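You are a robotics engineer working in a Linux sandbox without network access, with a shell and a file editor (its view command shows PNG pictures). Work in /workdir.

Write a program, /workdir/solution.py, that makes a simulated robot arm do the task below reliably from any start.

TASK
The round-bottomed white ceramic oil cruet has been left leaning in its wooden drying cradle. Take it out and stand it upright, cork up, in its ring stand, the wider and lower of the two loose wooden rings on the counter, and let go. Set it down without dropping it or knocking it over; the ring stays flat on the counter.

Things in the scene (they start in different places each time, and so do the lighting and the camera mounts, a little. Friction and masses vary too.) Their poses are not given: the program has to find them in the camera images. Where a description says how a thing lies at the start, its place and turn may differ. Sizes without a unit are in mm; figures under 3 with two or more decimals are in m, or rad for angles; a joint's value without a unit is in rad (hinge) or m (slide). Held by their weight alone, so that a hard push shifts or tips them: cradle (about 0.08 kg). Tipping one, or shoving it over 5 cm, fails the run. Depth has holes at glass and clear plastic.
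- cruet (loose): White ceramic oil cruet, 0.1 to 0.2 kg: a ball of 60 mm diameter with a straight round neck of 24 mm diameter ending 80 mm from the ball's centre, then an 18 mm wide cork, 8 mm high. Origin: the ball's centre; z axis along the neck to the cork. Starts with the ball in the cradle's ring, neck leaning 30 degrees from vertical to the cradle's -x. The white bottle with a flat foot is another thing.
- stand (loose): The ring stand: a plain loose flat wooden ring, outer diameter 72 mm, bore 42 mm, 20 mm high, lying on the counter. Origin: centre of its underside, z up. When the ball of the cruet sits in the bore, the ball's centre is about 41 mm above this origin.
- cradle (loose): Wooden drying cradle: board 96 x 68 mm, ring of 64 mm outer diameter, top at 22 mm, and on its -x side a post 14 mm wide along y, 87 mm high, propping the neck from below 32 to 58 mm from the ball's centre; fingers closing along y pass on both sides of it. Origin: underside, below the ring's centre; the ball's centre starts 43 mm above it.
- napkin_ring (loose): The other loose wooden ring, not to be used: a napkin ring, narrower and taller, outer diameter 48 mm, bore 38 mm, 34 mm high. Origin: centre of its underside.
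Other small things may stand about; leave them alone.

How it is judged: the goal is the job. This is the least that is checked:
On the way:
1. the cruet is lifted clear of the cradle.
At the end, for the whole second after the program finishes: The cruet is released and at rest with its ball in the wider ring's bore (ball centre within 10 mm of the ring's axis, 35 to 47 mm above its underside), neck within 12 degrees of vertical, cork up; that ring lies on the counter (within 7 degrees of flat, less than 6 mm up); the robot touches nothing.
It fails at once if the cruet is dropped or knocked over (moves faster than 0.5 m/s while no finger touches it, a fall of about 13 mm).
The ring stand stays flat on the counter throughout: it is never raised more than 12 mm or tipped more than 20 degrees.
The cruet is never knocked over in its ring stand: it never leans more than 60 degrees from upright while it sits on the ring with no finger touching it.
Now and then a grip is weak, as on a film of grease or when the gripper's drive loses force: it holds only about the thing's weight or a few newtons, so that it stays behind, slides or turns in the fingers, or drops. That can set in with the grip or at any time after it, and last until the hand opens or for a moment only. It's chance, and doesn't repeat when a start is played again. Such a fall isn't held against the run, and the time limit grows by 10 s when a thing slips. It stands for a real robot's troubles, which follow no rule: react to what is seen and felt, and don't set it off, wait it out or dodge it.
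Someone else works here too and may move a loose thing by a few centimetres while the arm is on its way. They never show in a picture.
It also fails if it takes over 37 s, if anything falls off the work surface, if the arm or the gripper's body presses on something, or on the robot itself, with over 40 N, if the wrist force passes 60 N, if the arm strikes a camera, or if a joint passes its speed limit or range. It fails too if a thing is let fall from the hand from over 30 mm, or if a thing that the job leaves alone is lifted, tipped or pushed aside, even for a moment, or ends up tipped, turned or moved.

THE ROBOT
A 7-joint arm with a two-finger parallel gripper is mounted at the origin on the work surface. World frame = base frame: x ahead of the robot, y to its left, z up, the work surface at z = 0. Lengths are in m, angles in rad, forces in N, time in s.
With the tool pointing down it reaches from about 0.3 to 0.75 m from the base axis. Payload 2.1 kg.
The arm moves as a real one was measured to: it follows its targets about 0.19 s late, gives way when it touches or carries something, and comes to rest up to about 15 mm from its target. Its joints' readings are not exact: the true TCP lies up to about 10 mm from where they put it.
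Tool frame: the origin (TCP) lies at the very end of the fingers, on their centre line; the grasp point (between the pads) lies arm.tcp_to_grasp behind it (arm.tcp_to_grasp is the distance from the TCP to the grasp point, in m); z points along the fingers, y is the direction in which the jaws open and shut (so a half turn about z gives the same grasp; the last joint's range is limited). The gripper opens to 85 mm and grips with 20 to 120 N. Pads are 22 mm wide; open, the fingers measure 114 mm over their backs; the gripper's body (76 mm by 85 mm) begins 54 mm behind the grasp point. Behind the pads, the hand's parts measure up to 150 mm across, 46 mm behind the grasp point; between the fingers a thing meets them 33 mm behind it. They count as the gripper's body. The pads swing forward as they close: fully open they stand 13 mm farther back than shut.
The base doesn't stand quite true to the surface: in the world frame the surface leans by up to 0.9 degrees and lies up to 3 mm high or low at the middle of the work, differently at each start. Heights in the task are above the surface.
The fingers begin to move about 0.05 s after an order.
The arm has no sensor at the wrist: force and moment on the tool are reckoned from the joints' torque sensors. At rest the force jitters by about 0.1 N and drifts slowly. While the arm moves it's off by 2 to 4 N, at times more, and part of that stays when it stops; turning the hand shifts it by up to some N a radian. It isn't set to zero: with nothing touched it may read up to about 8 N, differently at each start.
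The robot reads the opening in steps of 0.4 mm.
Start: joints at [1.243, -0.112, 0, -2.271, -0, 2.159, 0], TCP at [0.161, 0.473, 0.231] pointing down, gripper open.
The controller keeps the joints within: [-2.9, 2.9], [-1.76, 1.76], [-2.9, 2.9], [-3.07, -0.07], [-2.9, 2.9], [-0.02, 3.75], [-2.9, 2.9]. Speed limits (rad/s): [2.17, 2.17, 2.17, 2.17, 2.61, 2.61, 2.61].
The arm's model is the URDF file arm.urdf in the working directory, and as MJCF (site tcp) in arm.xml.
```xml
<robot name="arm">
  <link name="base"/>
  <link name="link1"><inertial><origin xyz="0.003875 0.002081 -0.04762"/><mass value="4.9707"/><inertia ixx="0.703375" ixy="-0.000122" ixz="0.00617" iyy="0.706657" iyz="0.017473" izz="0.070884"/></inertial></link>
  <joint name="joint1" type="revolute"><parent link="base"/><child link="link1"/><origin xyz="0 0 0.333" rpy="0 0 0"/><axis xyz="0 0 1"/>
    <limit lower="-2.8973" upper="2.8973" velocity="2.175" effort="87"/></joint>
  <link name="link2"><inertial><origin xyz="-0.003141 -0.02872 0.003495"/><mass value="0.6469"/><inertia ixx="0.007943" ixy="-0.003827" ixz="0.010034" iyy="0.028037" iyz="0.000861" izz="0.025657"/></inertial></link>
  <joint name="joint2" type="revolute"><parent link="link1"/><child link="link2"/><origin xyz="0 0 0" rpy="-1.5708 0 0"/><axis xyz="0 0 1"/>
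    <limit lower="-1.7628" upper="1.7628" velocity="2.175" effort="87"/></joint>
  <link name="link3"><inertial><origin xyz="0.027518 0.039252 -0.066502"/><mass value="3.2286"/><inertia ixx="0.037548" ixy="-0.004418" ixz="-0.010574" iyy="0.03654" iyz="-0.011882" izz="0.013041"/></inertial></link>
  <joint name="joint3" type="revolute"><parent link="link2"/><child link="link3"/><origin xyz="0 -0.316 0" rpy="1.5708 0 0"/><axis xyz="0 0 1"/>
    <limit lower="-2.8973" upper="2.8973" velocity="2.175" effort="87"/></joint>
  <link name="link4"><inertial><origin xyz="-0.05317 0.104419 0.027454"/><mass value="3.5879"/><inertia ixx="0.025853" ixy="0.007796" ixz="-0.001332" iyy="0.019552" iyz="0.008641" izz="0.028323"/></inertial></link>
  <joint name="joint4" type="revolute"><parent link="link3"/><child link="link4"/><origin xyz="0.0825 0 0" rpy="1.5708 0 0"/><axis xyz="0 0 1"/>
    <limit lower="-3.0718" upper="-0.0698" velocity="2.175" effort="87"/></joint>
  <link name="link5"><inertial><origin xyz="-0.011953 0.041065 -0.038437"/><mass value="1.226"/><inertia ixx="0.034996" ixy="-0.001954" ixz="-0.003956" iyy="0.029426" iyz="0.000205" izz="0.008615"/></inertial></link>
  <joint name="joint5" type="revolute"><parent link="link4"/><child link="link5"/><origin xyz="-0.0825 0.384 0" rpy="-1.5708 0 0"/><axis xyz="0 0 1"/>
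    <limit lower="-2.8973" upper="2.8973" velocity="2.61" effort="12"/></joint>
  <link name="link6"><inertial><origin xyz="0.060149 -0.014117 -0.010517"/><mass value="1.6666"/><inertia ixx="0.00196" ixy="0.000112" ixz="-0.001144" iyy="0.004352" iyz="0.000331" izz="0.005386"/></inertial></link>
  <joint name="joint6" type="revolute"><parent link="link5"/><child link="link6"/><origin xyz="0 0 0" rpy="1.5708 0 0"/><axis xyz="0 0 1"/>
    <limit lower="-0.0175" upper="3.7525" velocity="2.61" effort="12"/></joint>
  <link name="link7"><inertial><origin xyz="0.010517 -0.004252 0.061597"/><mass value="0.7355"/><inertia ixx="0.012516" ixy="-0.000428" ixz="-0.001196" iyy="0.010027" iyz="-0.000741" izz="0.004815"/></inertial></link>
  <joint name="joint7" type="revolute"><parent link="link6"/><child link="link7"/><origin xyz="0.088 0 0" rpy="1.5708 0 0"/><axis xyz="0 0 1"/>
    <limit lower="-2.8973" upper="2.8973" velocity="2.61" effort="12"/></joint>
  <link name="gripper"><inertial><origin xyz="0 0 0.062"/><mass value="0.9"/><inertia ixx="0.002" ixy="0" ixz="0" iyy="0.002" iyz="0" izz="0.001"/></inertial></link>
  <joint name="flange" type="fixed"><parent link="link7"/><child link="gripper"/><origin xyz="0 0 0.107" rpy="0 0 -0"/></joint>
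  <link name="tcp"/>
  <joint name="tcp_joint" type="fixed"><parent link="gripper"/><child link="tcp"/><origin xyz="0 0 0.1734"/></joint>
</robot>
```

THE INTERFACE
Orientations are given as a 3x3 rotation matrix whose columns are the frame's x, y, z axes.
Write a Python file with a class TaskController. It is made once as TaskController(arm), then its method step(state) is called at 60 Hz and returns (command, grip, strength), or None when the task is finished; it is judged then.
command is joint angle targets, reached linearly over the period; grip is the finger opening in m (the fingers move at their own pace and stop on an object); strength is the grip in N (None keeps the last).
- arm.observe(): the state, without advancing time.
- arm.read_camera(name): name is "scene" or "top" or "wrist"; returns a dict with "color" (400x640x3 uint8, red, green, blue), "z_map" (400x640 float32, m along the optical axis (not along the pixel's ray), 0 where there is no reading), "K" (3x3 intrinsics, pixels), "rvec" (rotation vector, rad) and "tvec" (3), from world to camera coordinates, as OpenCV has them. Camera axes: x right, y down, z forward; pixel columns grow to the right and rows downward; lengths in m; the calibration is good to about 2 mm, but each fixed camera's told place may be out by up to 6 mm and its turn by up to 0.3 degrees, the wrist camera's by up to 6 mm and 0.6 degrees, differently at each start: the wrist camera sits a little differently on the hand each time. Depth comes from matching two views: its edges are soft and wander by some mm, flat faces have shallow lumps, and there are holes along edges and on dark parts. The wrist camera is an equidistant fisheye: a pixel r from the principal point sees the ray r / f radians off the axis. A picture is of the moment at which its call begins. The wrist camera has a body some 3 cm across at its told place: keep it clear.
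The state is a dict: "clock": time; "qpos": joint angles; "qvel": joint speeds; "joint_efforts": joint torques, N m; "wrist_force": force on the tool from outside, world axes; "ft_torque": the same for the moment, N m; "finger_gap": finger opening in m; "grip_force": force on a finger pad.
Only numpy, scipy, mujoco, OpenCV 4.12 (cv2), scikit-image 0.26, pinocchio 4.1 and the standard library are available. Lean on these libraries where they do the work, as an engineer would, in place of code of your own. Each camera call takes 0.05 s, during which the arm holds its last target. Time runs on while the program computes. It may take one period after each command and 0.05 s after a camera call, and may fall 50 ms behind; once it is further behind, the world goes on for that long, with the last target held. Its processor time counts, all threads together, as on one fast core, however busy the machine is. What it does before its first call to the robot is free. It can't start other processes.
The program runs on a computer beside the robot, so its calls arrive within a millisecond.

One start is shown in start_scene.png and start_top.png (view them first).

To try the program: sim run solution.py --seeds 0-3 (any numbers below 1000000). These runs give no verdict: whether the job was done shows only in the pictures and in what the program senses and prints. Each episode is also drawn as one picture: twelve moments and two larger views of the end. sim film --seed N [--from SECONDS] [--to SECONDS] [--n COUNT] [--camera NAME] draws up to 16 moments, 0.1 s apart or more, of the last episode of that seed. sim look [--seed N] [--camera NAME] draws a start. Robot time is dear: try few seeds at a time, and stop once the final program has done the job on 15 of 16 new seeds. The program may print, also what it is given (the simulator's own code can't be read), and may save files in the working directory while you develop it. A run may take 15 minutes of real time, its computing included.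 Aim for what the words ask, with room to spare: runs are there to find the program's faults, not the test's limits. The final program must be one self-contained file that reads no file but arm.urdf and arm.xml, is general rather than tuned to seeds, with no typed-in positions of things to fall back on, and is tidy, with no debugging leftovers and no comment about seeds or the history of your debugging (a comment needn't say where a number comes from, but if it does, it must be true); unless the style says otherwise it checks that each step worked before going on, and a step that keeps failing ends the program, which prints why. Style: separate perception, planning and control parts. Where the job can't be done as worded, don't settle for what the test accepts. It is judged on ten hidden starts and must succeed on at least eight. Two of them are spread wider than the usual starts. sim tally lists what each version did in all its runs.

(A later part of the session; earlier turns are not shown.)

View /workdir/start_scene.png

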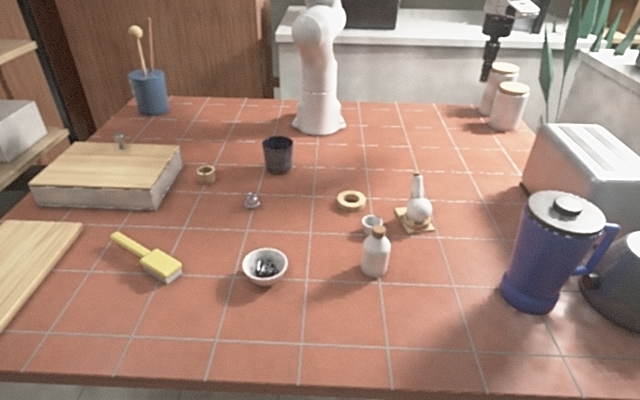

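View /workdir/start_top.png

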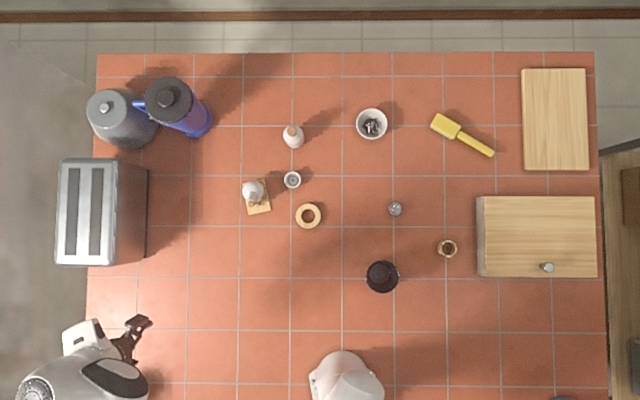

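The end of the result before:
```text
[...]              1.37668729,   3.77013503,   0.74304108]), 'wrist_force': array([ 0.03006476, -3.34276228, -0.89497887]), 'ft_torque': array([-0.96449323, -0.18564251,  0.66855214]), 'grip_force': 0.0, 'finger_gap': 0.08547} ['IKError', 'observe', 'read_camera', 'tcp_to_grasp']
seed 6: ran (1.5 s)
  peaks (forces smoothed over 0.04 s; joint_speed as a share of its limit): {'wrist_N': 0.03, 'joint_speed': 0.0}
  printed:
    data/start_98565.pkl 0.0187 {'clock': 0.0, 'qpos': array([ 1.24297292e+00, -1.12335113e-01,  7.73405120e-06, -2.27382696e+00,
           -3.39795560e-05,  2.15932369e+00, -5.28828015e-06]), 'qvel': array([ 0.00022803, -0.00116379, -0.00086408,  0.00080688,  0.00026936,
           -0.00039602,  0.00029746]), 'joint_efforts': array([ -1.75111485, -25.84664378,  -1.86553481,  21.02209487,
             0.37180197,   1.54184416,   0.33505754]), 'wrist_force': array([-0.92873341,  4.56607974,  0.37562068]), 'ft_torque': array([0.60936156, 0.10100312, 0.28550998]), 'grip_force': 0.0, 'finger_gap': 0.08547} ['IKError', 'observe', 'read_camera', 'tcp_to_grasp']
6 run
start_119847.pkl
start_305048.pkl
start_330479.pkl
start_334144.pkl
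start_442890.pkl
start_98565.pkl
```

```bash
cd /workdir; i=1; for n in 442890 119847 334144 330479 305048 98565; do mv data/start_$n.pkl data/s$i.pkl; i=$((i+1)); done
cat > v.py <<'E'
import numpy as np, pickle, cv2, mujoco
np.set_printoptions(precision=4,suppress=True)
m=mujoco.MjModel.from_xml_path('arm.xml'); D=mujoco.MjData(m)
def cloud(c,fish=False):
    K=c['K'];R=cv2.Rodrigues(np.array(c['rvec']))[0];t=np.array(c['tvec']).ravel()
    u,v=np.meshgrid(np.arange(640),np.arange(400))
    x=(u-K[0,2])/K[0,0];y=(v-K[1,2])/K[1,1]
    if fish:
        r=np.hypot(x,y)+1e-9;x,y=x*np.tan(r)/r,y*np.tan(r)/r
    z=c['z_map'];P=np.stack([x*z,y*z,z],-1)
    return (P-t)@R,R,-R.T@t
if __name__=='__main__':
  for s in range(1,7):
    d=pickle.load(open(f'data/s{s}.pkl','rb'))
    out=[]
    for n in('top','scene','wrist'):
        P,R,o=cloud(d[n],n=='wrist')
        if s<3:print(n,d[n]['K'].ravel(),o,R[2])
        if n=='wrist':
            D.qpos[:]=d['state']['qpos'];mujoco.mj_kinematics(m,D);Rt=D.site_xmat[0].reshape(3,3)
            print('cam in tool',Rt.T@(o-D.site_xpos[0]),(Rt.T@R.T).ravel()); 
            if s==1: print(Rt)
        h=cv2.applyColorMap(np.clip((P[...,2]+.015)/.12*255,0,255).astype(np.uint8),cv2.COLORMAP_TURBO);h[d[n]['z_map']==0]=0
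        if n!='wrist':
            out.append(np.hstack([cv2.resize(a[100:300,180:500],None,fx=3,fy=3,interpolation=0) for a in (d[n]['color'][...,::-1],h)]))
        else: out.append(np.hstack([cv2.resize(a,None,fx=1.5,fy=1.5,interpolation=0) for a in (d[n]['color'][...,::-1],h)]))
    cv2.imwrite(f'v{s}.png',np.vstack(out))
    a,b=d['top']['z_map'],d['top2']['z_map'];k=(a>0)&(b>0);print('temporal',np.median(abs(a-b)[k]))
E
python v.py
```

View /workdir/v1.png

```text
top [414.4302   0.     326.9572   0.     414.4302 194.968    0.       0.
   1.    ] [0.4368 0.0339 1.217 ] [ 0.0713 -0.0001 -0.9975]
scene [404.6266   0.     315.7371   0.     404.6266 197.5727   0.       0.
   1.    ] [1.3072 0.0022 0.6076] [-0.8155  0.042  -0.5773]
wrist [309.7069   0.     314.8514   0.     309.7069 202.7433   0.       0.
   1.    ] [0.1523 0.3963 0.3736] [ 0.0942  0.2772 -0.9562]
cam in tool [-0.0749  0.0166 -0.1431] [-0.0008  0.9555  0.2949 -1.     -0.0008 -0.0001  0.0001 -0.2949  0.9555]
[[ 0.3219  0.9468 -0.0007]
 [ 0.9468 -0.3219 -0.0021]
 [-0.0022 -0.     -1.    ]]
temporal 0.0028669238
top [414.4302   0.     326.9572   0.     414.4302 194.968    0.       0.
   1.    ] [0.4299 0.0372 1.2207] [ 0.0818 -0.0143 -0.9965]
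scene [404.6266   0.     315.7371   0.     404.6266 197.5727   0.       0.
   1.    ] [1.3145 0.0226 0.6431] [-0.7968 -0.0032 -0.6042]
wrist [309.7069   0.     314.8514   0.     309.7069 202.7433   0.       0.
   1.    ] [0.1523 0.3963 0.3736] [ 0.0942  0.2772 -0.9562]
cam in tool [-0.0749  0.0166 -0.1431] [-0.0007  0.9555  0.2948 -1.     -0.0007 -0.0001  0.0001 -0.2948  0.9556]
temporal 0.002861619
cam in tool [-0.0749  0.0166 -0.1431] [-0.0008  0.9555  0.2949 -1.     -0.0008 -0.0001  0.0002 -0.2949  0.9555]
temporal 0.0027940273
cam in tool [-0.0749  0.0166 -0.1431] [-0.0007  0.9555  0.2948 -1.     -0.0007 -0.0001  0.0001 -0.2948  0.9555]
temporal 0.0028842688
cam in tool [-0.0749  0.0166 -0.1431] [-0.0007  0.9555  0.2949 -1.     -0.0007 -0.0001  0.0002 -0.2949  0.9555]
temporal 0.002832055
cam in tool [-0.0749  0.0166 -0.1431] [-0.0008  0.9556  0.2948 -1.     -0.0008 -0.0001  0.0001 -0.2948  0.9556]
temporal 0.0028364658
```

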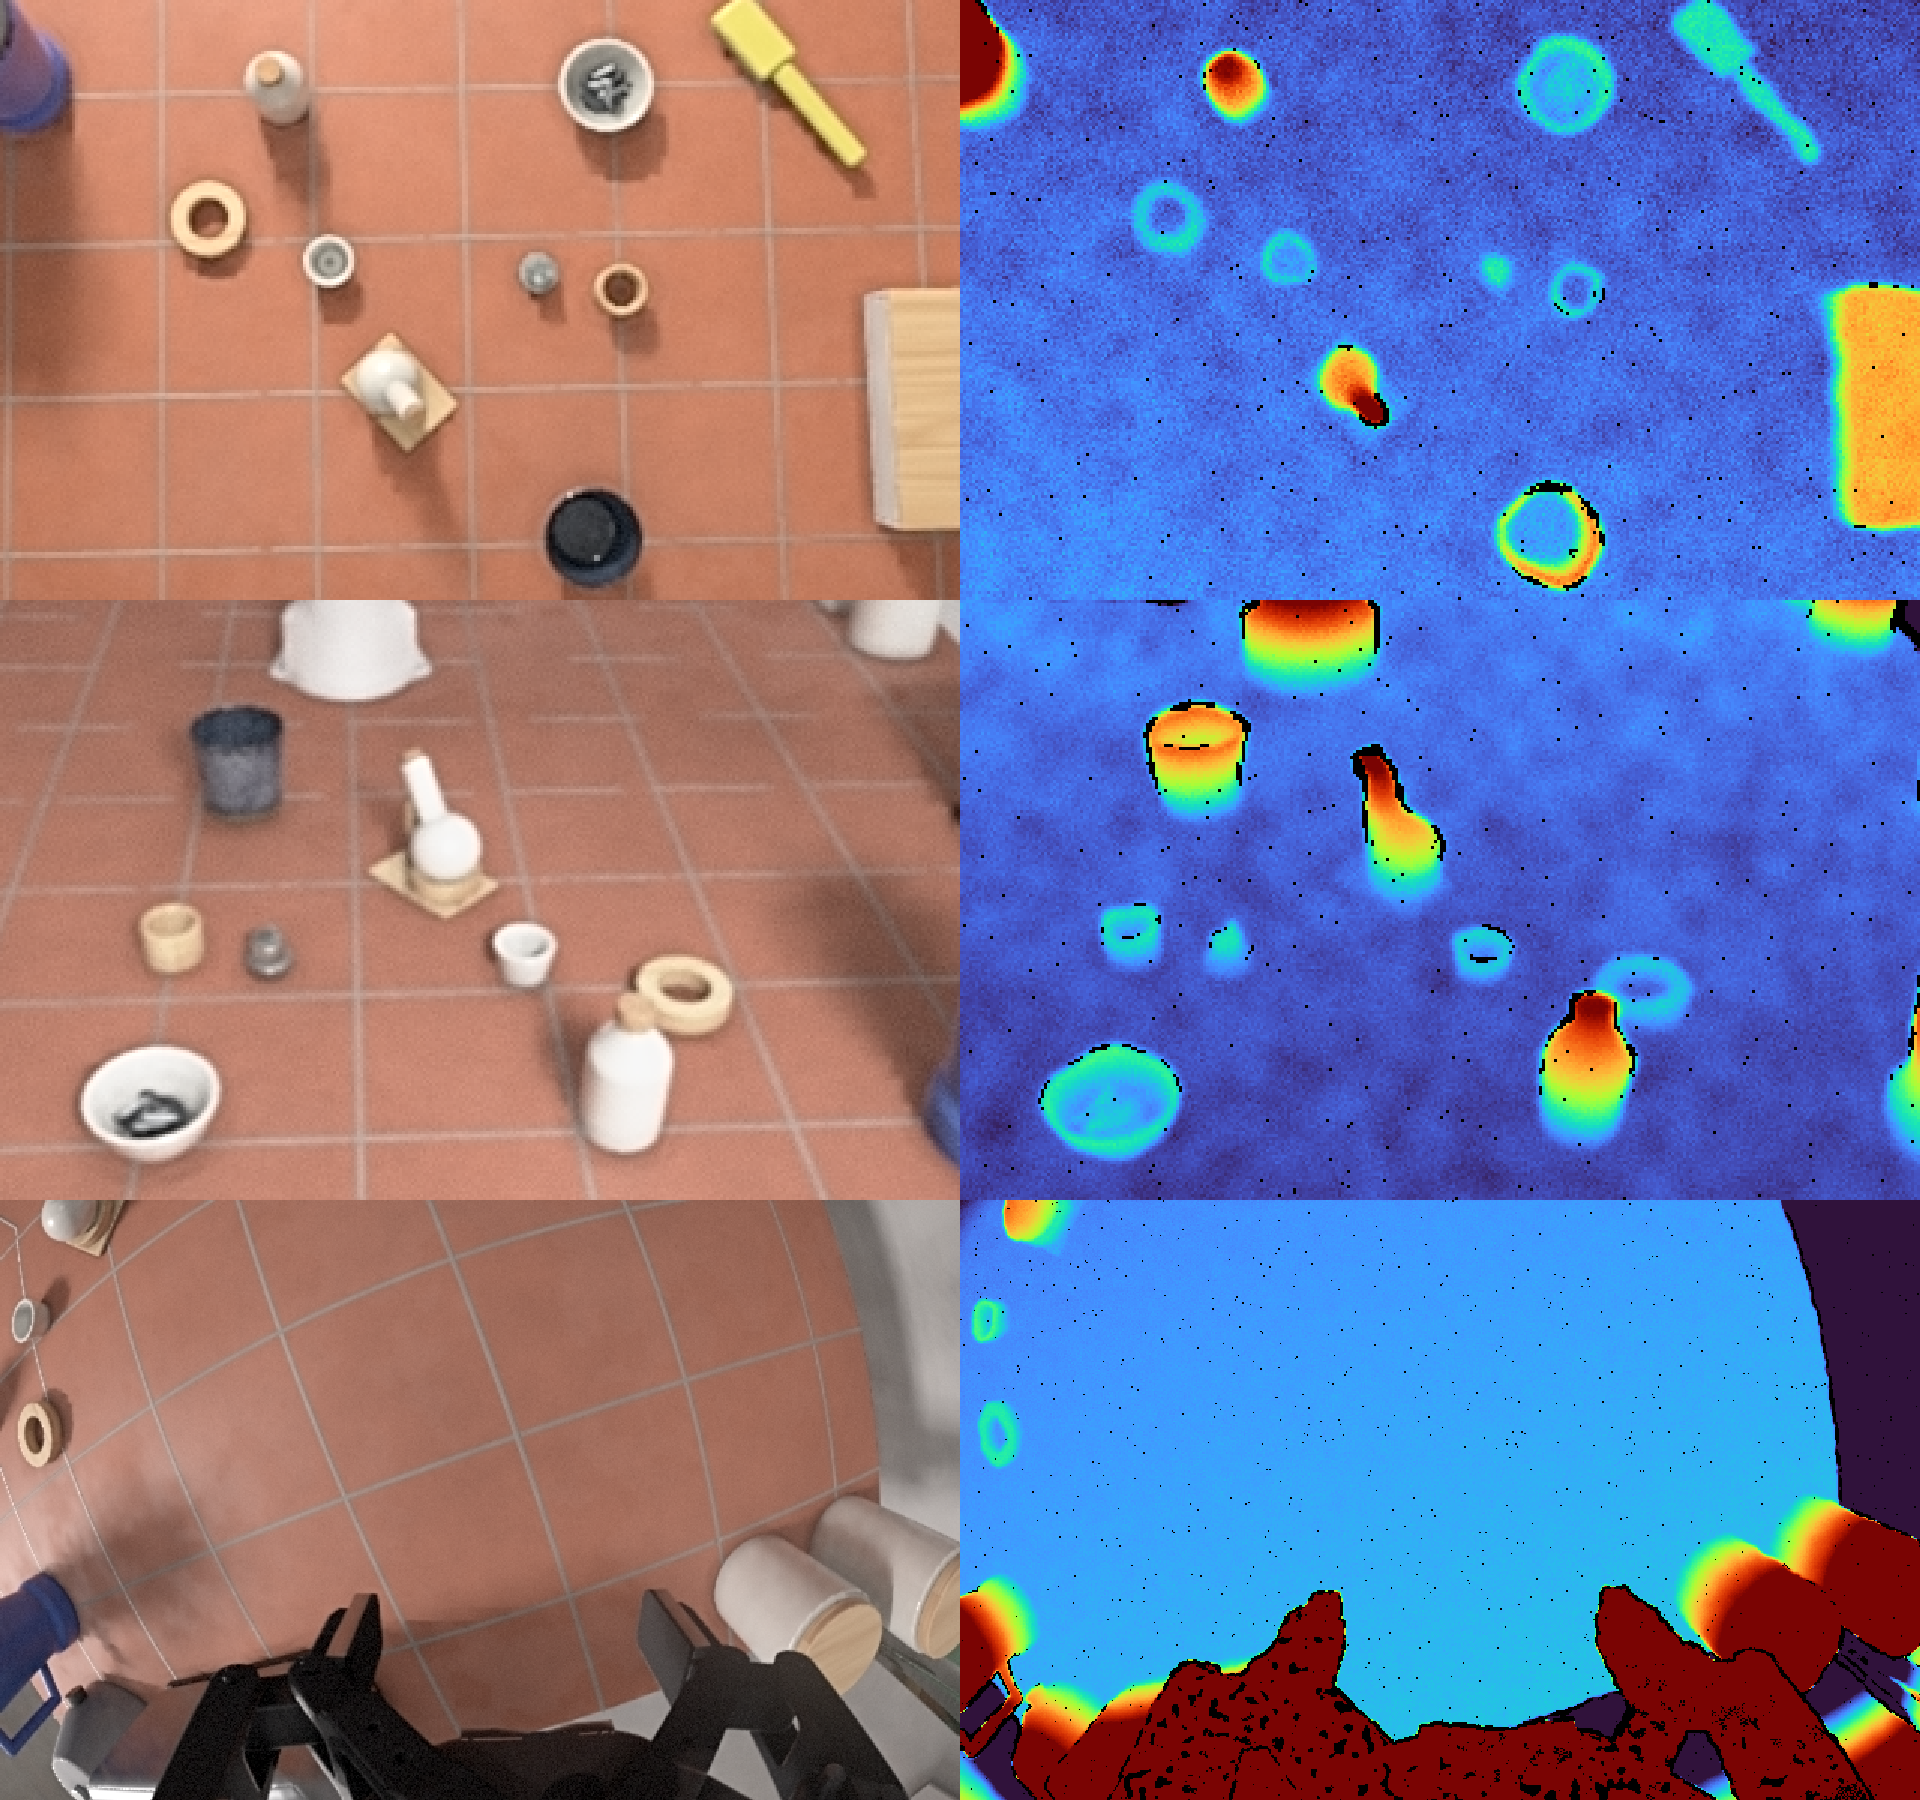

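```bash
cd /workdir; cat > v2.py <<'E'
from v import *
rows=[];r2=[]
for s in range(1,7):
    d=pickle.load(open(f'data/s{s}.pkl','rb'))
    o=[]
    for n in('top','scene'):
        hsv=cv2.cvtColor(d[n]['color'],cv2.COLOR_RGB2HSV)
        o.append(cv2.resize(cv2.applyColorMap(np.clip(hsv[100:290,180:500,1].astype(int)*2,0,255).astype(np.uint8),cv2.COLORMAP_TURBO),None,fx=2,fy=2,interpolation=0))
    rows.append(np.vstack(o))
    P,R,oo=cloud(d['wrist'],True)
    D.qpos[:]=d['state']['qpos'];mujoco.mj_kinematics(m,D);Rt=D.site_xmat[0].reshape(3,3)
    T=((P-D.site_xpos[0])@Rt)[d['wrist']['z_map']>0]
    T=T[(T[:,2]<0.02)&(T[:,2]>-0.07)&(abs(T[:,1])<.08)&(abs(T[:,0])<.04)]
    im=np.zeros((720,640,3),np.uint8)
    for p in T:
        im[int((0.02-p[2])*4000),int((p[1]+.08)*4000)]=cv2.applyColorMap(np.uint8([[np.clip((p[0]+.025)/.05*255,0,255)]]),cv2.COLORMAP_TURBO)[0,0]
        if p[2]>-.04: im[360+int((p[0]+.04)*4000),int((p[1]+.08)*4000)]=255
    for y in(-.0425,.0425): cv2.line(im,(int((y+.08)*4000),0),(int((y+.08)*4000),720),(0,0,255))
    for v in (132,360+116,360+204): cv2.line(im,(0,v),(640,v),(0,0,255))
    r2.append(np.vstack([im[:620],cv2.resize(d['wrist']['color'][230:350,190:510,::-1],None,fx=2,fy=2)]))
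cv2.imwrite('a.png',np.vstack([np.hstack(rows[:3]),np.hstack(rows[3:])]))
cv2.imwrite('b.png',np.vstack([np.hstack(r2[:3]),np.hstack(r2[3:])]))
E
python v2.py
```

View /workdir/a.png

View /workdir/b.png

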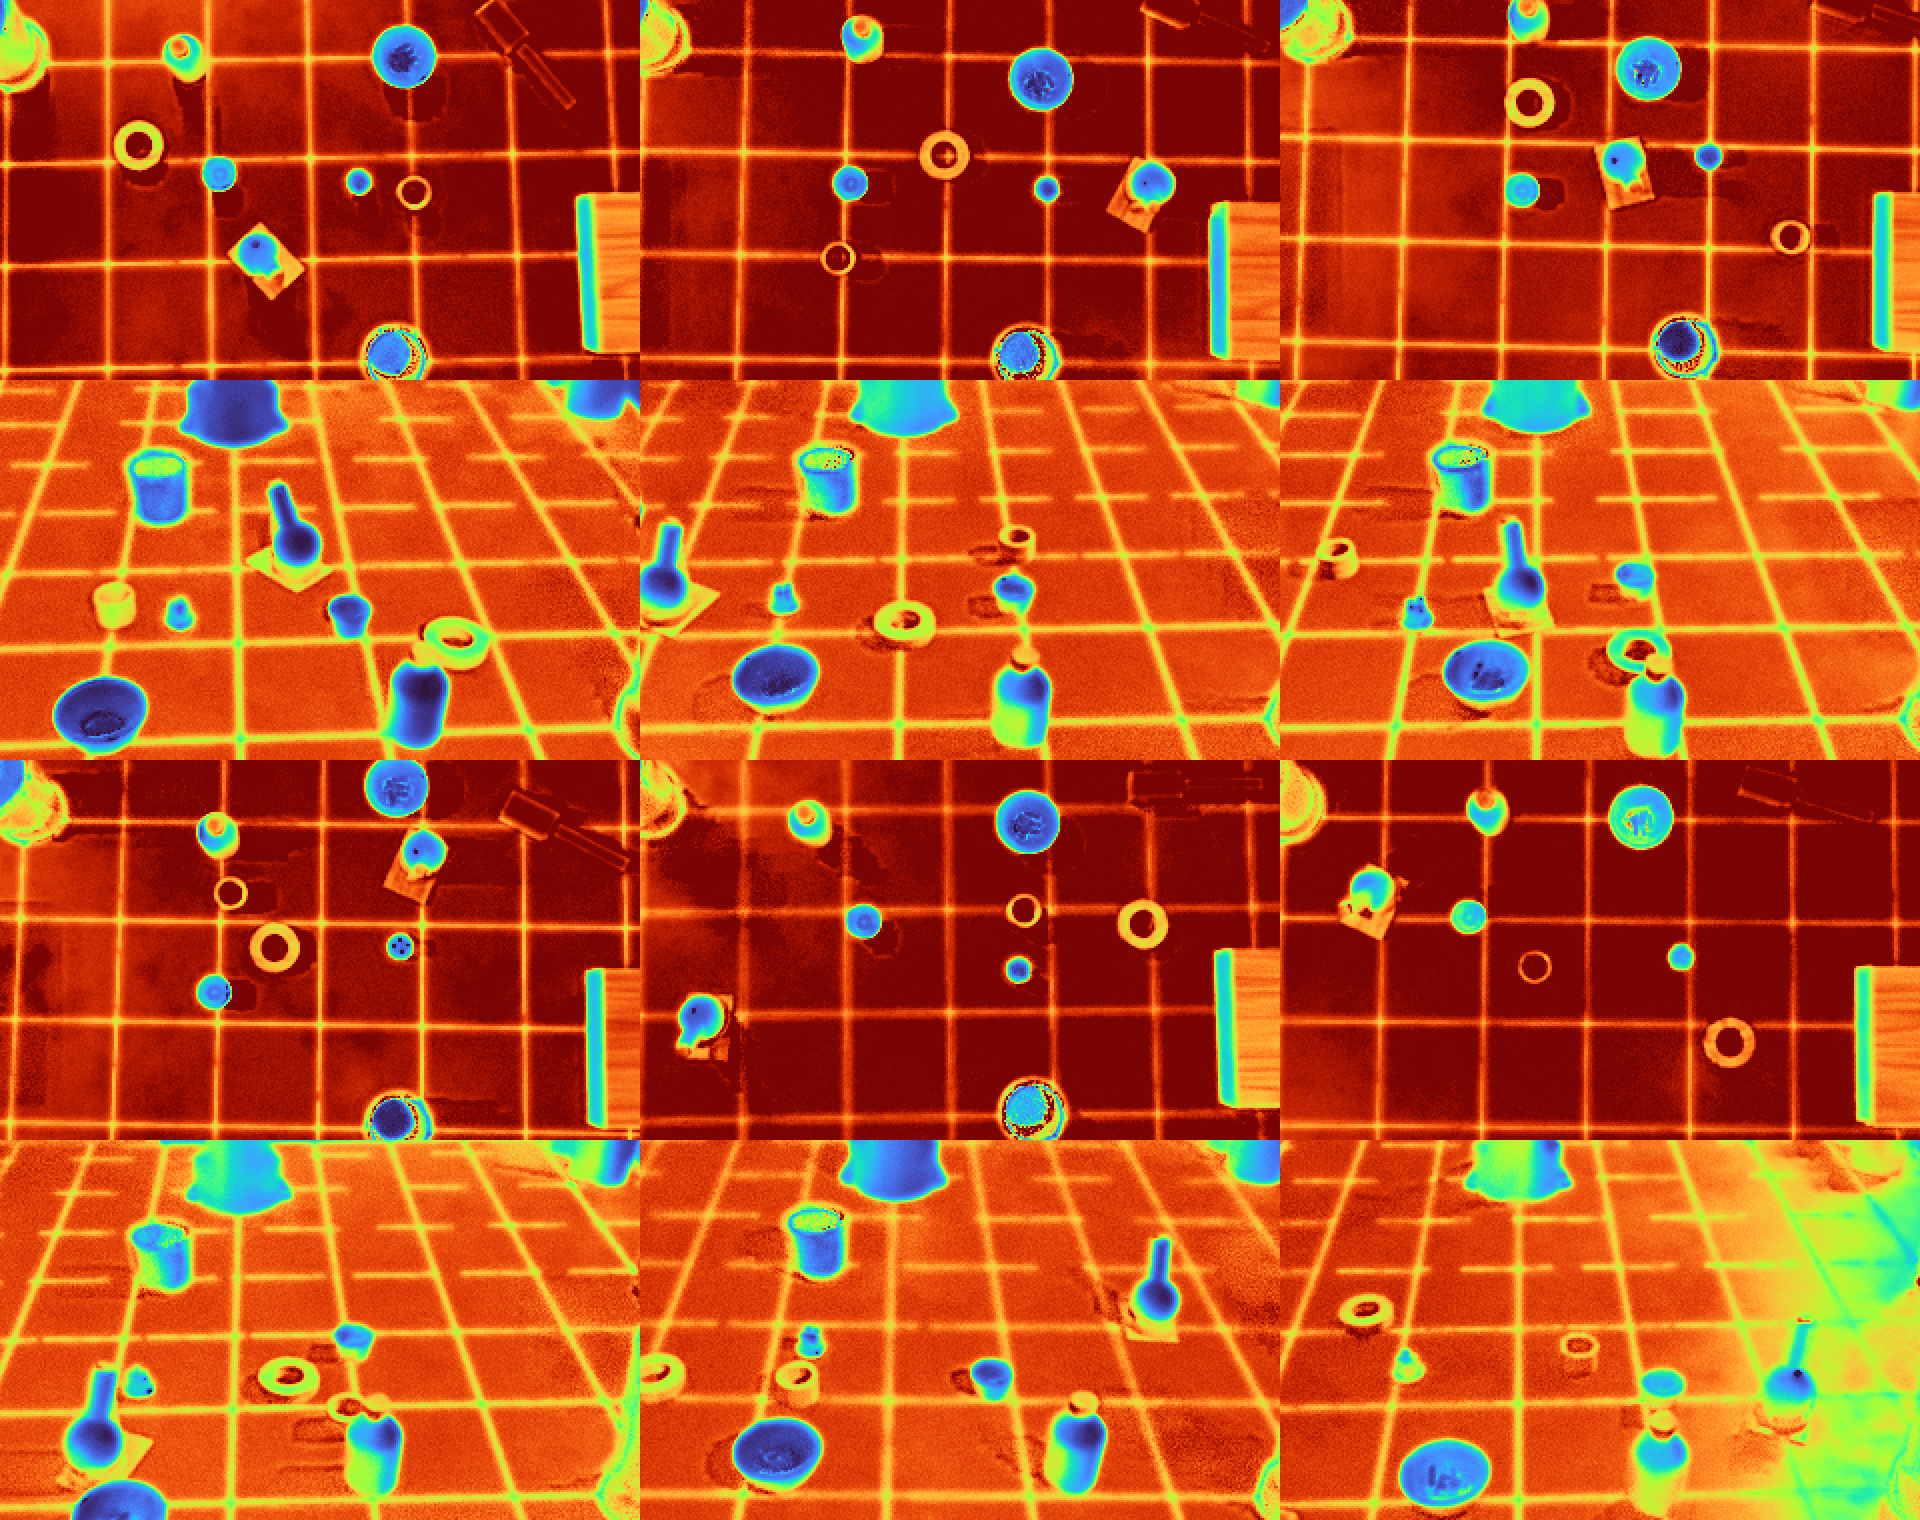

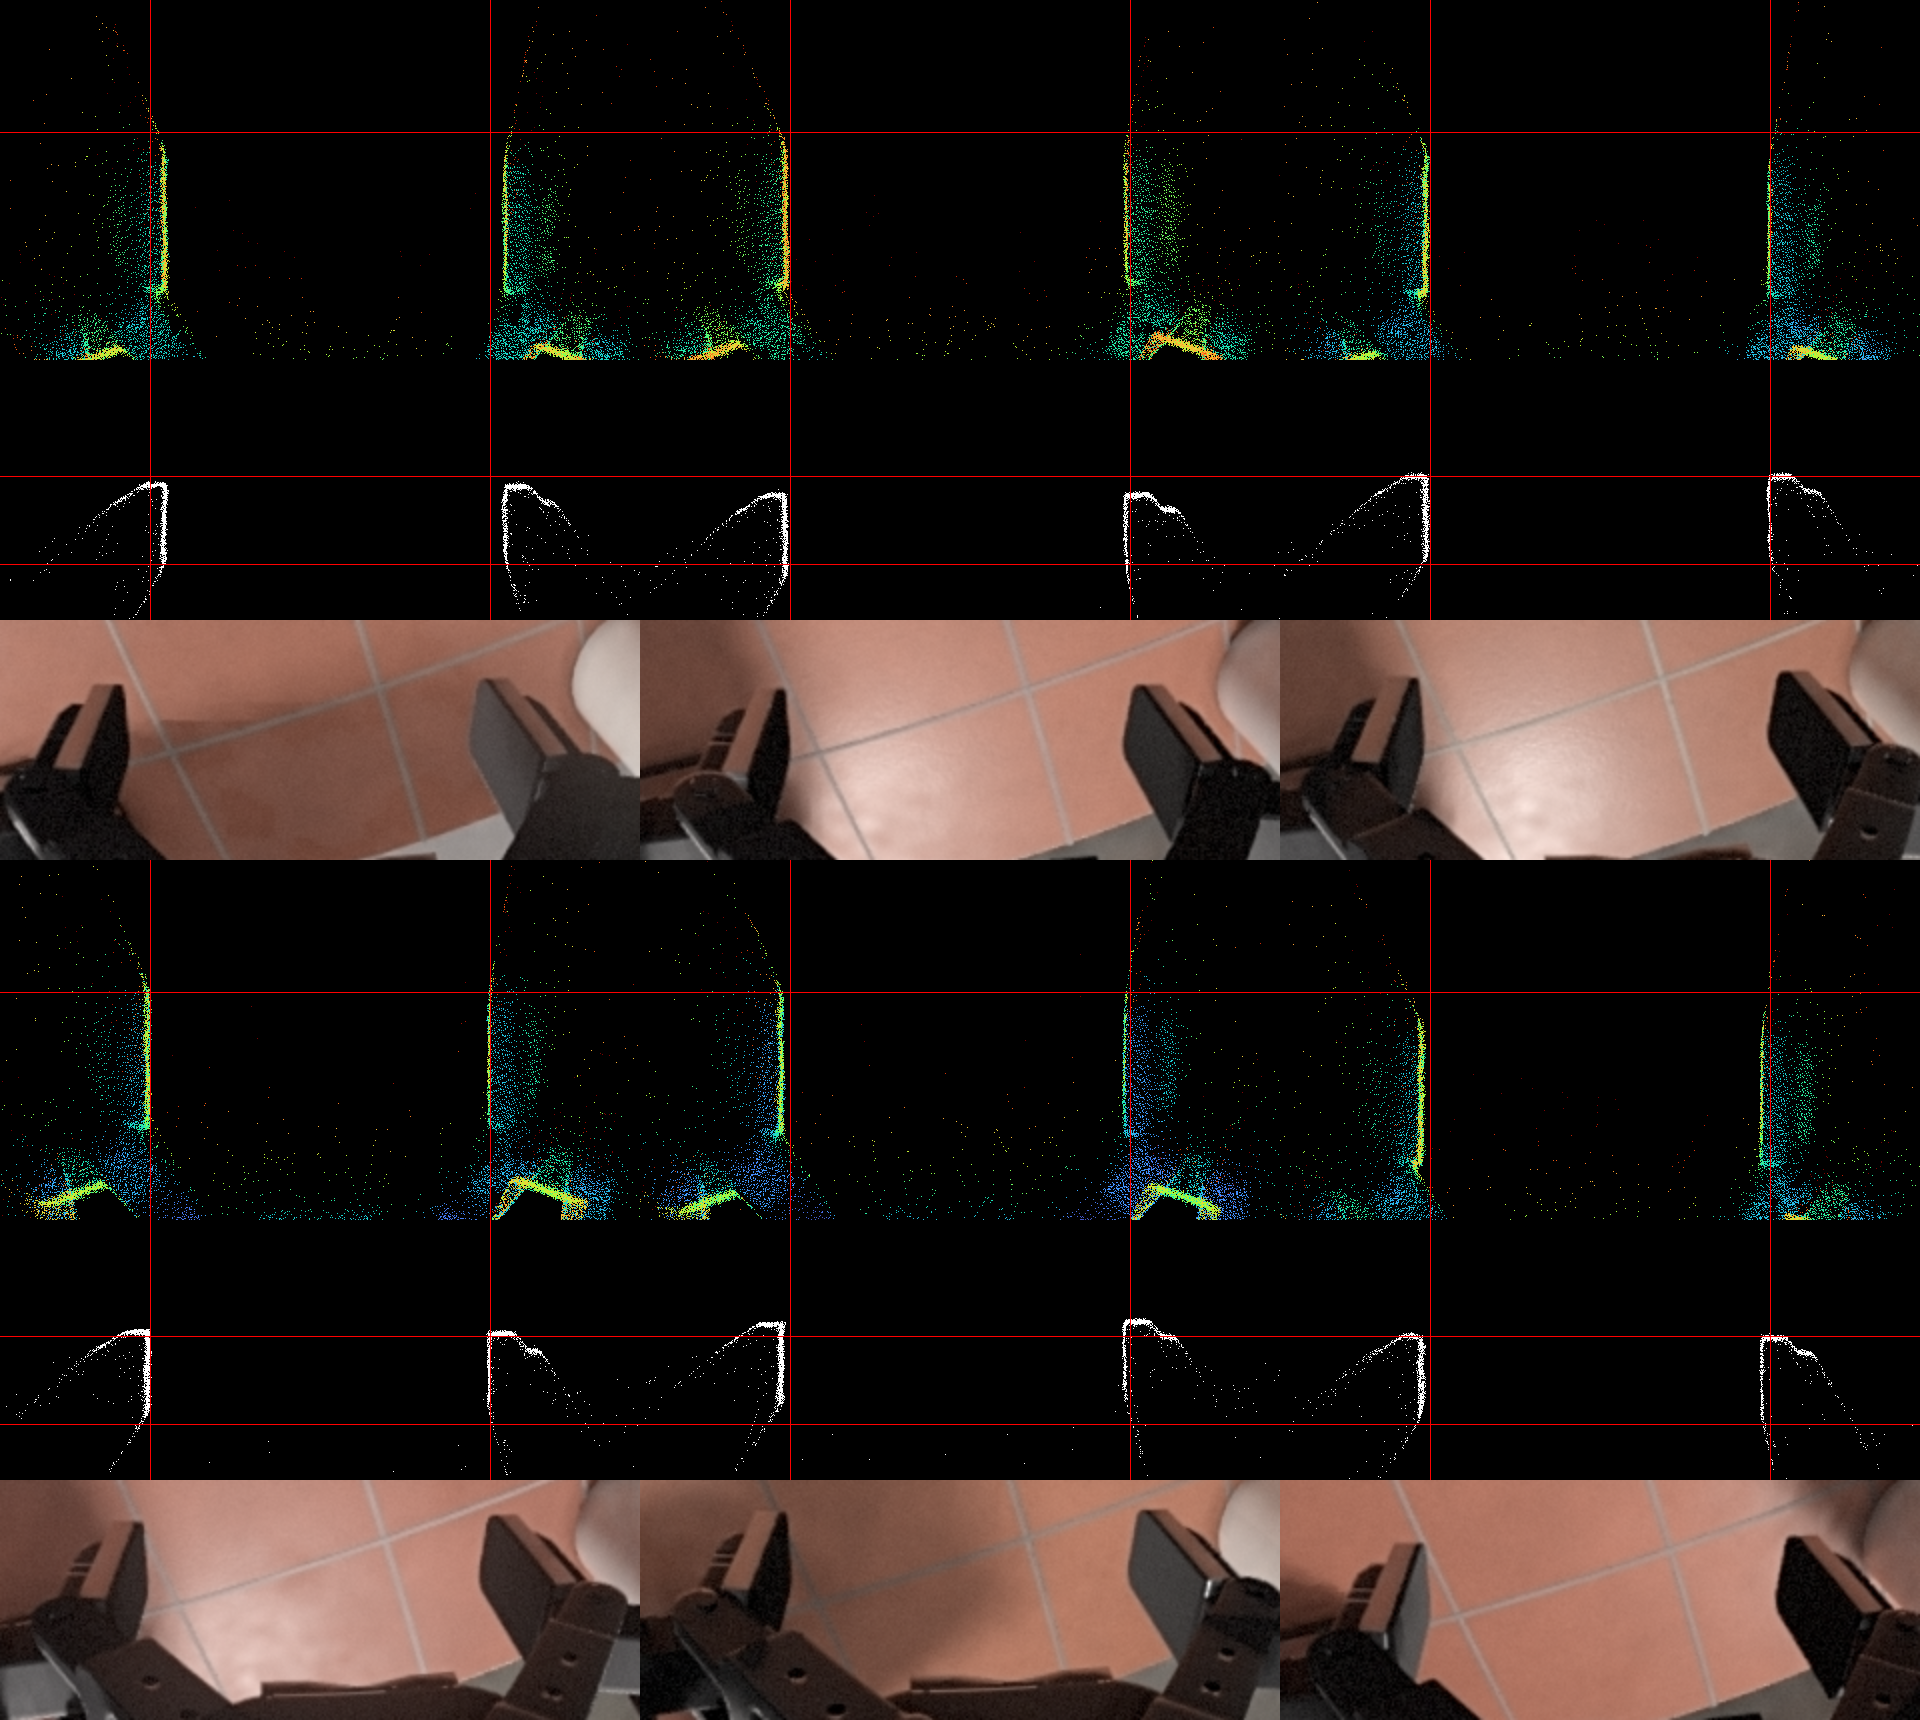

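```bash
cd /workdir; mkdir -p src; cat > src/a_head.py <<'E'
"""Take the oil cruet out of its cradle and stand it upright in its ring stand.

Perception fits the known shapes to depth images, planning picks a grasp and
paths that clear a height map of the counter, and control runs the steps,
checks each one and starts over from a fresh look when one fails.
"""
from collections import deque
from dataclasses import dataclass

import cv2
import mujoco
import numpy as np
from scipy import ndimage
from scipy.interpolate import BSpline, interp1d
from scipy.optimize import least_squares
from scipy.spatial.transform import Rotation

cv2.setNumThreads(1)

UP = np.array([0.0, 0.0, 1.0])
PERIOD = 1 / 60

BALL_R = 0.030
NECK_R, NECK_END = 0.012, 0.080
CORK_R, CORK_END = 0.009, 0.088
RING_INNER, RING_OUTER, RING_TOP = 0.021, 0.036, 0.020
SEAT_HEIGHT = 0.041            # of the ball's centre when it sits in the ring stand
POST_TOP, POST_SPAN = 0.087, (0.030, 0.046)

FULL_OPEN = 0.085
PAD_HALF_WIDTH = 0.011
PAD_SWING = 0.013


class StepFailed(Exception):
    """A step did not have the effect it should have had."""


def unit(v):
    return v / np.maximum(np.linalg.norm(v, axis=-1, keepdims=True), 1e-9)


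def angle_between(a, b):
    return float(np.arccos(np.clip(unit(a) @ unit(b), -1, 1)))


def turn(axis, angle):
    return cv2.Rodrigues(unit(np.asarray(axis, float)) * angle)[0]


def turn_onto(a, b):
    """The smallest rotation that takes direction a to direction b."""
    return turn(np.cross(a, b), angle_between(a, b))


def sphere_directions(count):
    k = np.arange(count) + 0.5
    z, azimuth = 1 - 2 * k / count, k * np.pi * (3 - np.sqrt(5))
    return np.c_[np.sqrt(1 - z * z) * np.cos(azimuth), np.sqrt(1 - z * z) * np.sin(azimuth), z]


@dataclass
class Pose:
    R: np.ndarray
    p: np.ndarray

    def apply(self, points):
        return points @ self.R.T + self.p

    def inverse(self):
        return Pose(self.R.T, -self.R.T @ self.p)

    def shifted(self, offset):
        return Pose(self.R, self.p + offset)

    def __matmul__(self, other):
        return Pose(self.R @ other.R, self.apply(other.p))


@dataclass
class Cruet:
    centre: np.ndarray         # of the ball
    axis: np.ndarray           # unit vector towards the cork

    def along(self, distance):
        return self.centre + distance * self.axis

    def moved(self, pose):
        return Cruet(pose.apply(self.centre), pose.R @ self.axis)

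    def distance_to(self, other):
        return max(np.linalg.norm(self.along(s) - other.along(s)) for s in (0, NECK_END))

    @property
    def lean(self):
        return angle_between(self.axis, UP)

    def surface_distance(self, points):
        """Signed distance of points from the cruet's surface."""
        offset = points - self.centre
        s = offset @ self.axis
        reach = np.linalg.norm(offset, axis=-1)
        r = np.sqrt(np.maximum(reach ** 2 - s ** 2, 0))
        distance = reach - BALL_R
        for radius, end in ((NECK_R, NECK_END), (CORK_R, CORK_END)):
            distance = np.minimum(distance, np.maximum(r - radius, np.abs(s - end / 2) - end / 2))
        return distance


E
cat > src/b_perc.py <<'E'
# ---------------------------------------------------------------- perception

class Camera:
    """Turns one camera's depth images into views."""

    def __init__(self, arm, name):
        self.arm, self.name = arm, name
        self.fisheye = name == "wrist"
        self.stride = 2 if self.fisheye else 1
        self.noise = 0.0012 if self.fisheye else 0.0035
        self.K = self.rays = None

    def read(self, frames=1):
        """Points in camera axes (NaN at holes) and the camera's told pose."""
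        shots = [self.arm.read_camera(self.name) for _ in range(frames)]
        depths = np.array([s["z_map"][::self.stride, ::self.stride] for s in shots])
        count = (depths > 0).sum(0)
        depth = np.where(count > 0, depths.sum(0) / np.maximum(count, 1), np.nan)
        if self.rays is None:
            self.K = np.asarray(shots[0]["K"], float) / self.stride
            self.rays = self._pixel_rays(depth.shape)
        to_camera = Pose(cv2.Rodrigues(np.asarray(shots[0]["rvec"], float))[0],
                         np.ravel(shots[0]["tvec"]))
        return self.rays * depth[..., None], to_camera.inverse()

    def _pixel_rays(self, shape):
        v, u = np.indices(shape)
        x, y = (u - self.K[0, 2]) / self.K[0, 0], (v - self.K[1, 2]) / self.K[1, 1]
        if self.fisheye:
            angle = np.maximum(np.hypot(x, y), 1e-9)
            x, y = x * np.tan(angle) / angle, y * np.tan(angle) / angle
        return np.dstack([x, y, np.ones(shape)])

    def project(self, points):
        x, y, z = np.moveaxis(points, -1, 0)
        r = np.maximum(np.hypot(x, y), 1e-9)
        scale = np.arctan2(r, z) / r if self.fisheye else 1 / np.maximum(z, 1e-3)
        return x * scale * self.K[0, 0] + self.K[0, 2], y * scale * self.K[1, 1] + self.K[1, 2]


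class View:
    """A depth image as world points, with normals and the counter's plane."""

    def __init__(self, camera, local_points, pose):
        self.camera, self.pose, self.noise = camera, pose, camera.noise
        self.range = np.linalg.norm(local_points, axis=-1)
        self.points = pose.apply(local_points)
        size = 3 if camera.fisheye else 5
        across = cv2.Sobel(self.points, -1, 1, 0, ksize=size)
        down = cv2.Sobel(self.points, -1, 0, 1, ksize=size)
        self.normals = unit(np.cross(down, across))
        facing = np.einsum("ijk,ijk->ij", self.normals, pose.p - self.points) / self.range
        self.solid = facing > 0.3          # leaves out the smear along depth edges
        self.plane = self._fit_counter()
        self.heights = self.height(self.points)

    def _fit_counter(self):
        points = self.points[::3, ::3][self.solid[::3, ::3]]
        points = points[(np.abs(points[:, 2]) < 0.035) & (np.hypot(*points[:, :2].T) < 0.9)]
        if len(points) < 100:
            return np.zeros(3)
        design = np.c_[points[:, :2], np.ones(len(points))]
        plane = np.array([0, 0, np.median(points[:, 2])])
        for band in (0.012, 0.007, 2.5 * self.noise, 1.5 * self.noise):
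            near = np.abs(design @ plane - points[:, 2]) < band
            plane = np.linalg.lstsq(design[near], points[near, 2], rcond=None)[0]
        return plane

    def counter_z(self, xy):
        return xy @ self.plane[:2] + self.plane[2]

    def height(self, points):
        return points[..., 2] - self.counter_z(points[..., :2])

    def sample(self, image, points):
        """The image's values where world points appear; NaN outside the picture."""
        u, v = self.camera.project(self.pose.inverse().apply(points))
        return ndimage.map_coordinates(image, [v, u], order=0, cval=np.nan)


def calibrate_mount(local_points, mount, pad_length):
    """Shift the wrist camera's mount so that the open pads appear where they are."""
    points = mount.apply(local_points.reshape(-1, 3))
    pad_back = -PAD_SWING - pad_length
    errors = []
    for side in (-1, 1):
        x, y, z = (points * [1, side, 1]).T
        pad = (np.abs(x) < 0.02) & (np.abs(y - FULL_OPEN / 2) < 0.014)
        middle = pad & (np.abs(z - pad_back - pad_length / 2) < 0.010)
        face = middle & (np.abs(x - 0.002) < 0.005)
        if face.sum() < 10:
            continue
        face_y = np.median(y[face])
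        edge = middle & (np.abs(y - face_y - 0.004) < 0.002)
        if edge.sum() < 5:
            continue
        edge_x = np.percentile(x[edge], 35)
        strip = (np.abs(y - face_y) < 0.0015) & (np.abs(x - edge_x - PAD_HALF_WIDTH) < 0.007) \
            & (np.abs(z - pad_back - 0.005) < 0.014)
        if strip.sum() < 5:
            continue
        errors.append([edge_x + PAD_HALF_WIDTH, side * (face_y - FULL_OPEN / 2),
                       np.percentile(z[strip], 4) - pad_back])
    if not errors:
        return mount
    return mount.shifted(-np.clip(np.mean(errors, 0), -0.008, 0.008))


BALL_NORMALS = sphere_directions(200)
NECK_DIRECTIONS = sphere_directions(700)


def refine_cruet(view, guess, reach=0.012):
    """Least-squares fit of the cruet's surface to the points within reach of a guess."""
    near = view.solid & (np.abs(view.points - guess.along(0.03)).max(-1) < 0.065 + reach)
    points = view.points[near]
    points = points[guess.surface_distance(points) < reach + 0.01]
    cruet = guess
    for band in (reach, 3 * view.noise):
        used = points[np.abs(cruet.surface_distance(points)) < band]
        if len(used) < 30:
            return guess
        used = used[::len(used) // 700 + 1]
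        across = np.linalg.svd(cruet.axis[None])[2][1:] / NECK_END

        def varied(x, start=cruet, across=across):
            return Cruet(start.centre + x[:3], unit(start.axis + x[3:] @ across))

        fit = least_squares(lambda x: varied(x).surface_distance(used), np.zeros(5), x_scale=0.005,
                            loss="cauchy", f_scale=band / 4, ftol=1e-3, max_nfev=15)
        cruet = varied(fit.x)
    return cruet


def cruet_match(view, cruet):
    """How well (0 to 1) the depth image bears out both the ball and the neck."""
    a, b = np.linalg.svd(cruet.axis[None])[2][1:]
    spiral = np.arange(200) * 2.4
    neck_normals = np.outer(np.cos(spiral), a) + np.outer(np.sin(spiral), b)
    neck = cruet.along(np.linspace(0.038, NECK_END, 200)[:, None]) + NECK_R * neck_normals
    match = 1.0
    for points, normals in ((cruet.centre + BALL_R * BALL_NORMALS, BALL_NORMALS), (neck, neck_normals)):
        sight = view.pose.p - points
        front = (unit(sight) * normals).sum(1)
        front = front > 0.55 * front.max()
        behind = view.sample(view.range, points[front]) - np.linalg.norm(sight[front], axis=1)
        unhidden = np.sum(behind > -0.03)
        match *= np.sum(np.abs(behind) < 0.003 + 1.5 * view.noise) / max(unhidden, 0.4 * front.sum(), 1)
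    return match


def ball_candidates(view, points, normals, count):
    """Hough vote for the centres of balls of the cruet's size that rest near the counter."""
    cell = 0.006
    votes = points - BALL_R * normals
    votes = votes[np.abs(view.height(votes) - 0.045) < 0.03]
    if len(votes) < 20:
        return []
    corner = votes.min(0) - 2 * cell
    index = np.round((votes - corner) / cell).astype(int)
    grid = np.zeros(index.max(0) + 3, np.float32)
    np.add.at(grid, tuple(index.T), 1)
    grid = ndimage.gaussian_filter(grid, 0.9, truncate=2.5)
    peaks = np.argwhere((grid == ndimage.maximum_filter(grid, 5)) & (grid > 0.15 * grid.max()))
    return corner + cell * peaks[np.argsort(-grid[tuple(peaks.T)])[:count]]


def find_cruets(view, centre, radius, count):
    """Poses the cruet may have within a radius of a spot, as (match, cruet), best first."""
    raised = view.solid & (view.heights > 0.012) & (view.heights < 0.16) \
        & (np.linalg.norm(view.points[..., :2] - centre[:2], axis=-1) < radius + CORK_END)
    points, normals = view.points[raised], view.normals[raised]
    found = []
    for ball in ball_candidates(view, points, normals, count):
        spokes = points - NECK_R * normals - ball
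        spokes = spokes[np.abs(np.linalg.norm(spokes, axis=1) - 0.062) < 0.022]
        if len(spokes) < 5:
            continue
        spokes = unit(spokes[::len(spokes) // 500 + 1])
        support = (spokes @ NECK_DIRECTIONS.T > np.cos(0.16)).sum(0)
        for _ in range(2):
            axis = NECK_DIRECTIONS[np.argmax(support)]
            cruet = refine_cruet(view, Cruet(ball, axis))
            if np.linalg.norm(cruet.centre[:2] - centre[:2]) < radius:
                found.append((cruet_match(view, cruet), cruet))
            best = support.max()
            support[NECK_DIRECTIONS @ axis > np.cos(0.45)] = 0
            if support.max() < 0.3 * best:
                break
    return sorted(found, key=lambda item: -item[0])


def find_ring(view, centre, radius, cell):
    """Best place for the ring stand near a spot, as (match, centre of its underside).

    On a grid at the height of the ring's top, each cell is seen filled, seen
    empty or hidden. The ring is a filled annulus with an empty bore and rim.
    """
    half = int((radius + 0.05) / cell)
    xy = centre[:2] + cell * (np.dstack(np.indices((2 * half + 1,) * 2)) - half)
    seen = view.sample(view.heights, np.dstack([xy, view.counter_z(xy) + RING_TOP])) - RING_TOP
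    band = 2.2 * view.noise
    filled, empty = np.abs(seen) < band, seen < -band
    known = seen < 4 * band
    edge = int(0.05 / cell)
    r = cell * np.hypot(*(np.indices((2 * edge + 1,) * 2) - edge))

    def share(mask, zone):
        return cv2.filter2D(mask.astype(np.float32), -1, (zone / zone.sum()).astype(np.float32))

    annulus = (r >= RING_INNER) & (r <= RING_OUTER)
    match = share(filled, annulus) / np.maximum(share(known, annulus), 0.25)
    for zone in (r < RING_INNER, (r > RING_OUTER) & (r < RING_OUTER + 0.010)):
        match *= 1 - share(known & ~empty, zone) / np.maximum(share(known, zone), 0.5)
    match[np.linalg.norm(xy - centre[:2], axis=-1) > radius] = 0
    best = np.unravel_index(np.argmax(cv2.GaussianBlur(match, (0, 0), 0.002 / cell)), match.shape)
    return float(match[best]), np.r_[xy[best], view.counter_z(xy[best])]


E
cat src/a_head.py src/b_perc.py > part.py
cat > t1.py <<'E'
from part import *
import pickle,time
from v import m,D
class A:
    def __init__(s,d):s.d=d;s.k=0
    def read_camera(s,n):
        s.k+=1
        return s.d['top2' if n=='top' and s.k%2 else n]
for s in range(1,7):
    d=pickle.load(open(f'data/s{s}.pkl','rb'));a=A(d);print('seed',s)
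    for n in('top','scene'):
        c=Camera(a,n);t=time.time();v=View(c,*c.read(2));t1=time.time()
        f=find_cruets(v,np.array([.45,0]),.55,8);t2=time.time()
        r=find_ring(v,np.array([.45,0]),.55,.003);t3=time.time()
        print(' ',n,v.plane,'ring',r,'t %.2f %.2f %.2f'%(t1-t,t2-t1,t3-t2))
        for k,x in f[:3]:print('    %.2f'%k,x.centre,'h %.3f lean %.0f az %.0f'%(v.height(x.centre),np.degrees(x.lean),np.degrees(np.arctan2(-x.axis[1],-x.axis[0]))))
    c=Camera(a,'wrist');P,pose=c.read()
    D.qpos[:]=d['state']['qpos'];mujoco.mj_kinematics(m,D);T=Pose(D.site_xmat[0].reshape(3,3),D.site_xpos[0])
    mt=T.inverse()@pose;print('  mount',calibrate_mount(P,mt,.0374).p-mt.p)
E
python t1.py
```

```text
seed 1
  top [-0.0142  0.0041  0.0072] ring (0.6950827836990356, array([ 0.594 ,  0.261 , -0.0001])) t 0.06 0.28 0.04
    0.91 [ 0.4315 -0.4068  0.0466] h 0.047 lean 77 az -12
    0.88 [ 0.3615 -0.4034  0.0466] h 0.046 lean 77 az 55
    0.85 [ 0.3707 -0.4345  0.0479] h 0.048 lean 80 az -38
  scene [-0.0119  0.0017  0.0024] ring (0.5158644318580627, array([ 0.6   ,  0.249 , -0.0043])) t 0.05 0.30 0.04
    0.76 [0.4384 0.0784 0.0405] h 0.043 lean 140 az 173
    0.73 [0.4401 0.0778 0.0384] h 0.041 lean 31 az 36
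    0.70 [0.766  0.429  0.0166] h 0.023 lean 15 az 137
  mount [-0.0025 -0.0037  0.0027]
seed 2
  top [ 0.0056  0.0109 -0.0019] ring (0.7322136163711548, array([0.582 , 0.009 , 0.0015])) t 0.04 0.29 0.04
    0.96 [ 0.4264 -0.4167  0.0424] h 0.046 lean 75 az -171
    0.92 [ 0.4298 -0.416   0.0426] h 0.047 lean 79 az -14
    0.90 [ 0.4868 -0.4183  0.0438] h 0.047 lean 77 az -10
  scene [ 0.0028  0.0153 -0.0044] ring (0.5490472912788391, array([ 0.579 ,  0.009 , -0.0027])) t 0.03 0.30 0.04
    0.72 [ 0.535  -0.2893  0.0324] h 0.040 lean 29 az -20
    0.71 [ 0.485  -0.4149  0.0361] h 0.046 lean 80 az 103
    0.69 [ 0.4834 -0.4137  0.0362] h 0.046 lean 78 az -14
  mount [-0.0048  0.0013  0.0023]
seed 3
  top [ 0.0144  0.001  -0.0093] ring (0.7358880639076233, array([ 0.633 ,  0.114 , -0.0001])) t 0.03 0.28 0.04
    0.83 [ 0.4087 -0.4146  0.0424] h 0.046 lean 76 az -173
    0.82 [ 0.3385 -0.4588  0.0434] h 0.048 lean 77 az 129
    0.81 [ 0.3392 -0.4583  0.0442] h 0.049 lean 78 az 162
  scene [ 0.0161  0.0026 -0.0135] ring (0.5827329754829407, array([ 0.636 ,  0.117 , -0.0029])) t 0.03 0.27 0.05
    0.79 [ 0.5463 -0.0214  0.0381] h 0.043 lean 32 az 18
    0.75 [ 0.4866 -0.4703  0.0377] h 0.045 lean 78 az -102
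    0.71 [ 0.4863 -0.4132  0.037 ] h 0.044 lean 80 az 104
  mount [-0.      0.0005  0.0027]
seed 4
  top [-0.0109 -0.0029 -0.0012] ring (0.8018167614936829, array([ 0.534 ,  0.069 , -0.0072])) t 0.03 0.31 0.04
    0.84 [ 0.3773 -0.411   0.0413] h 0.045 lean 76 az -175
    0.84 [ 0.3319 -0.4145  0.0418] h 0.045 lean 76 az -171
    0.83 [ 0.4361 -0.4182  0.0424] h 0.047 lean 75 az 70
  scene [-0.0113 -0.0011  0.0157] ring (0.6412952542304993, array([0.543 , 0.066 , 0.0095])) t 0.03 0.30 0.04
    0.88 [ 0.676  -0.1446  0.0501] h 0.042 lean 29 az -19
    0.88 [ 0.4887 -0.4167  0.055 ] h 0.044 lean 77 az 101
    0.62 [0.7648 0.4311 0.0258] h 0.019 lean 13 az 163
  mount [ 0.0009  0.0004 -0.0039]
seed 5
  top [-0.0005  0.0133 -0.0063] ring (0.7457287311553955, array([ 0.549 , -0.279 , -0.0103])) t 0.03 0.27 0.04
    0.98 [ 0.4131 -0.4144  0.0348] h 0.047 lean 79 az -170
    0.95 [ 0.4768 -0.4159  0.0343] h 0.046 lean 76 az -10
    0.86 [ 0.4135 -0.415   0.0349] h 0.047 lean 75 az -9
  scene [-0.0028  0.0108  0.0005] ring (0.5023305416107178, array([ 0.555 , -0.282 , -0.0041])) t 0.03 0.30 0.04
    0.84 [ 0.4885 -0.4206  0.0385] h 0.044 lean 78 az 101
    0.72 [0.4208 0.3449 0.0453] h 0.042 lean 32 az -13
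    0.63 [0.763  0.4273 0.0235] h 0.021 lean 16 az 117
  mount [ 0.0033  0.0019 -0.001 ]
seed 6
  top [-0.0103 -0.0019  0.0079] ring (0.7897604703903198, array([ 0.402 , -0.207 ,  0.0041])) t 0.03 0.27 0.04
    0.91 [ 0.3903 -0.4163  0.0519] h 0.047 lean 80 az -169
    0.90 [ 0.3919 -0.4165  0.0513] h 0.047 lean 77 az -14
    0.82 [ 0.3222 -0.4152  0.0516] h 0.046 lean 77 az -172
  scene [-0.009   0.0028  0.007 ] ring (0.5995961427688599, array([ 0.414 , -0.204 ,  0.0026])) t 0.03 0.29 0.04
    0.84 [0.6136 0.3052 0.0423] h 0.040 lean 28 az -28
    0.74 [ 0.4904 -0.4179  0.0446] h 0.043 lean 79 az 101
    0.63 [ 0.4902 -0.4167  0.0443] h 0.043 lean 74 az -16
  mount [-0.0002  0.0021  0.006 ]
```

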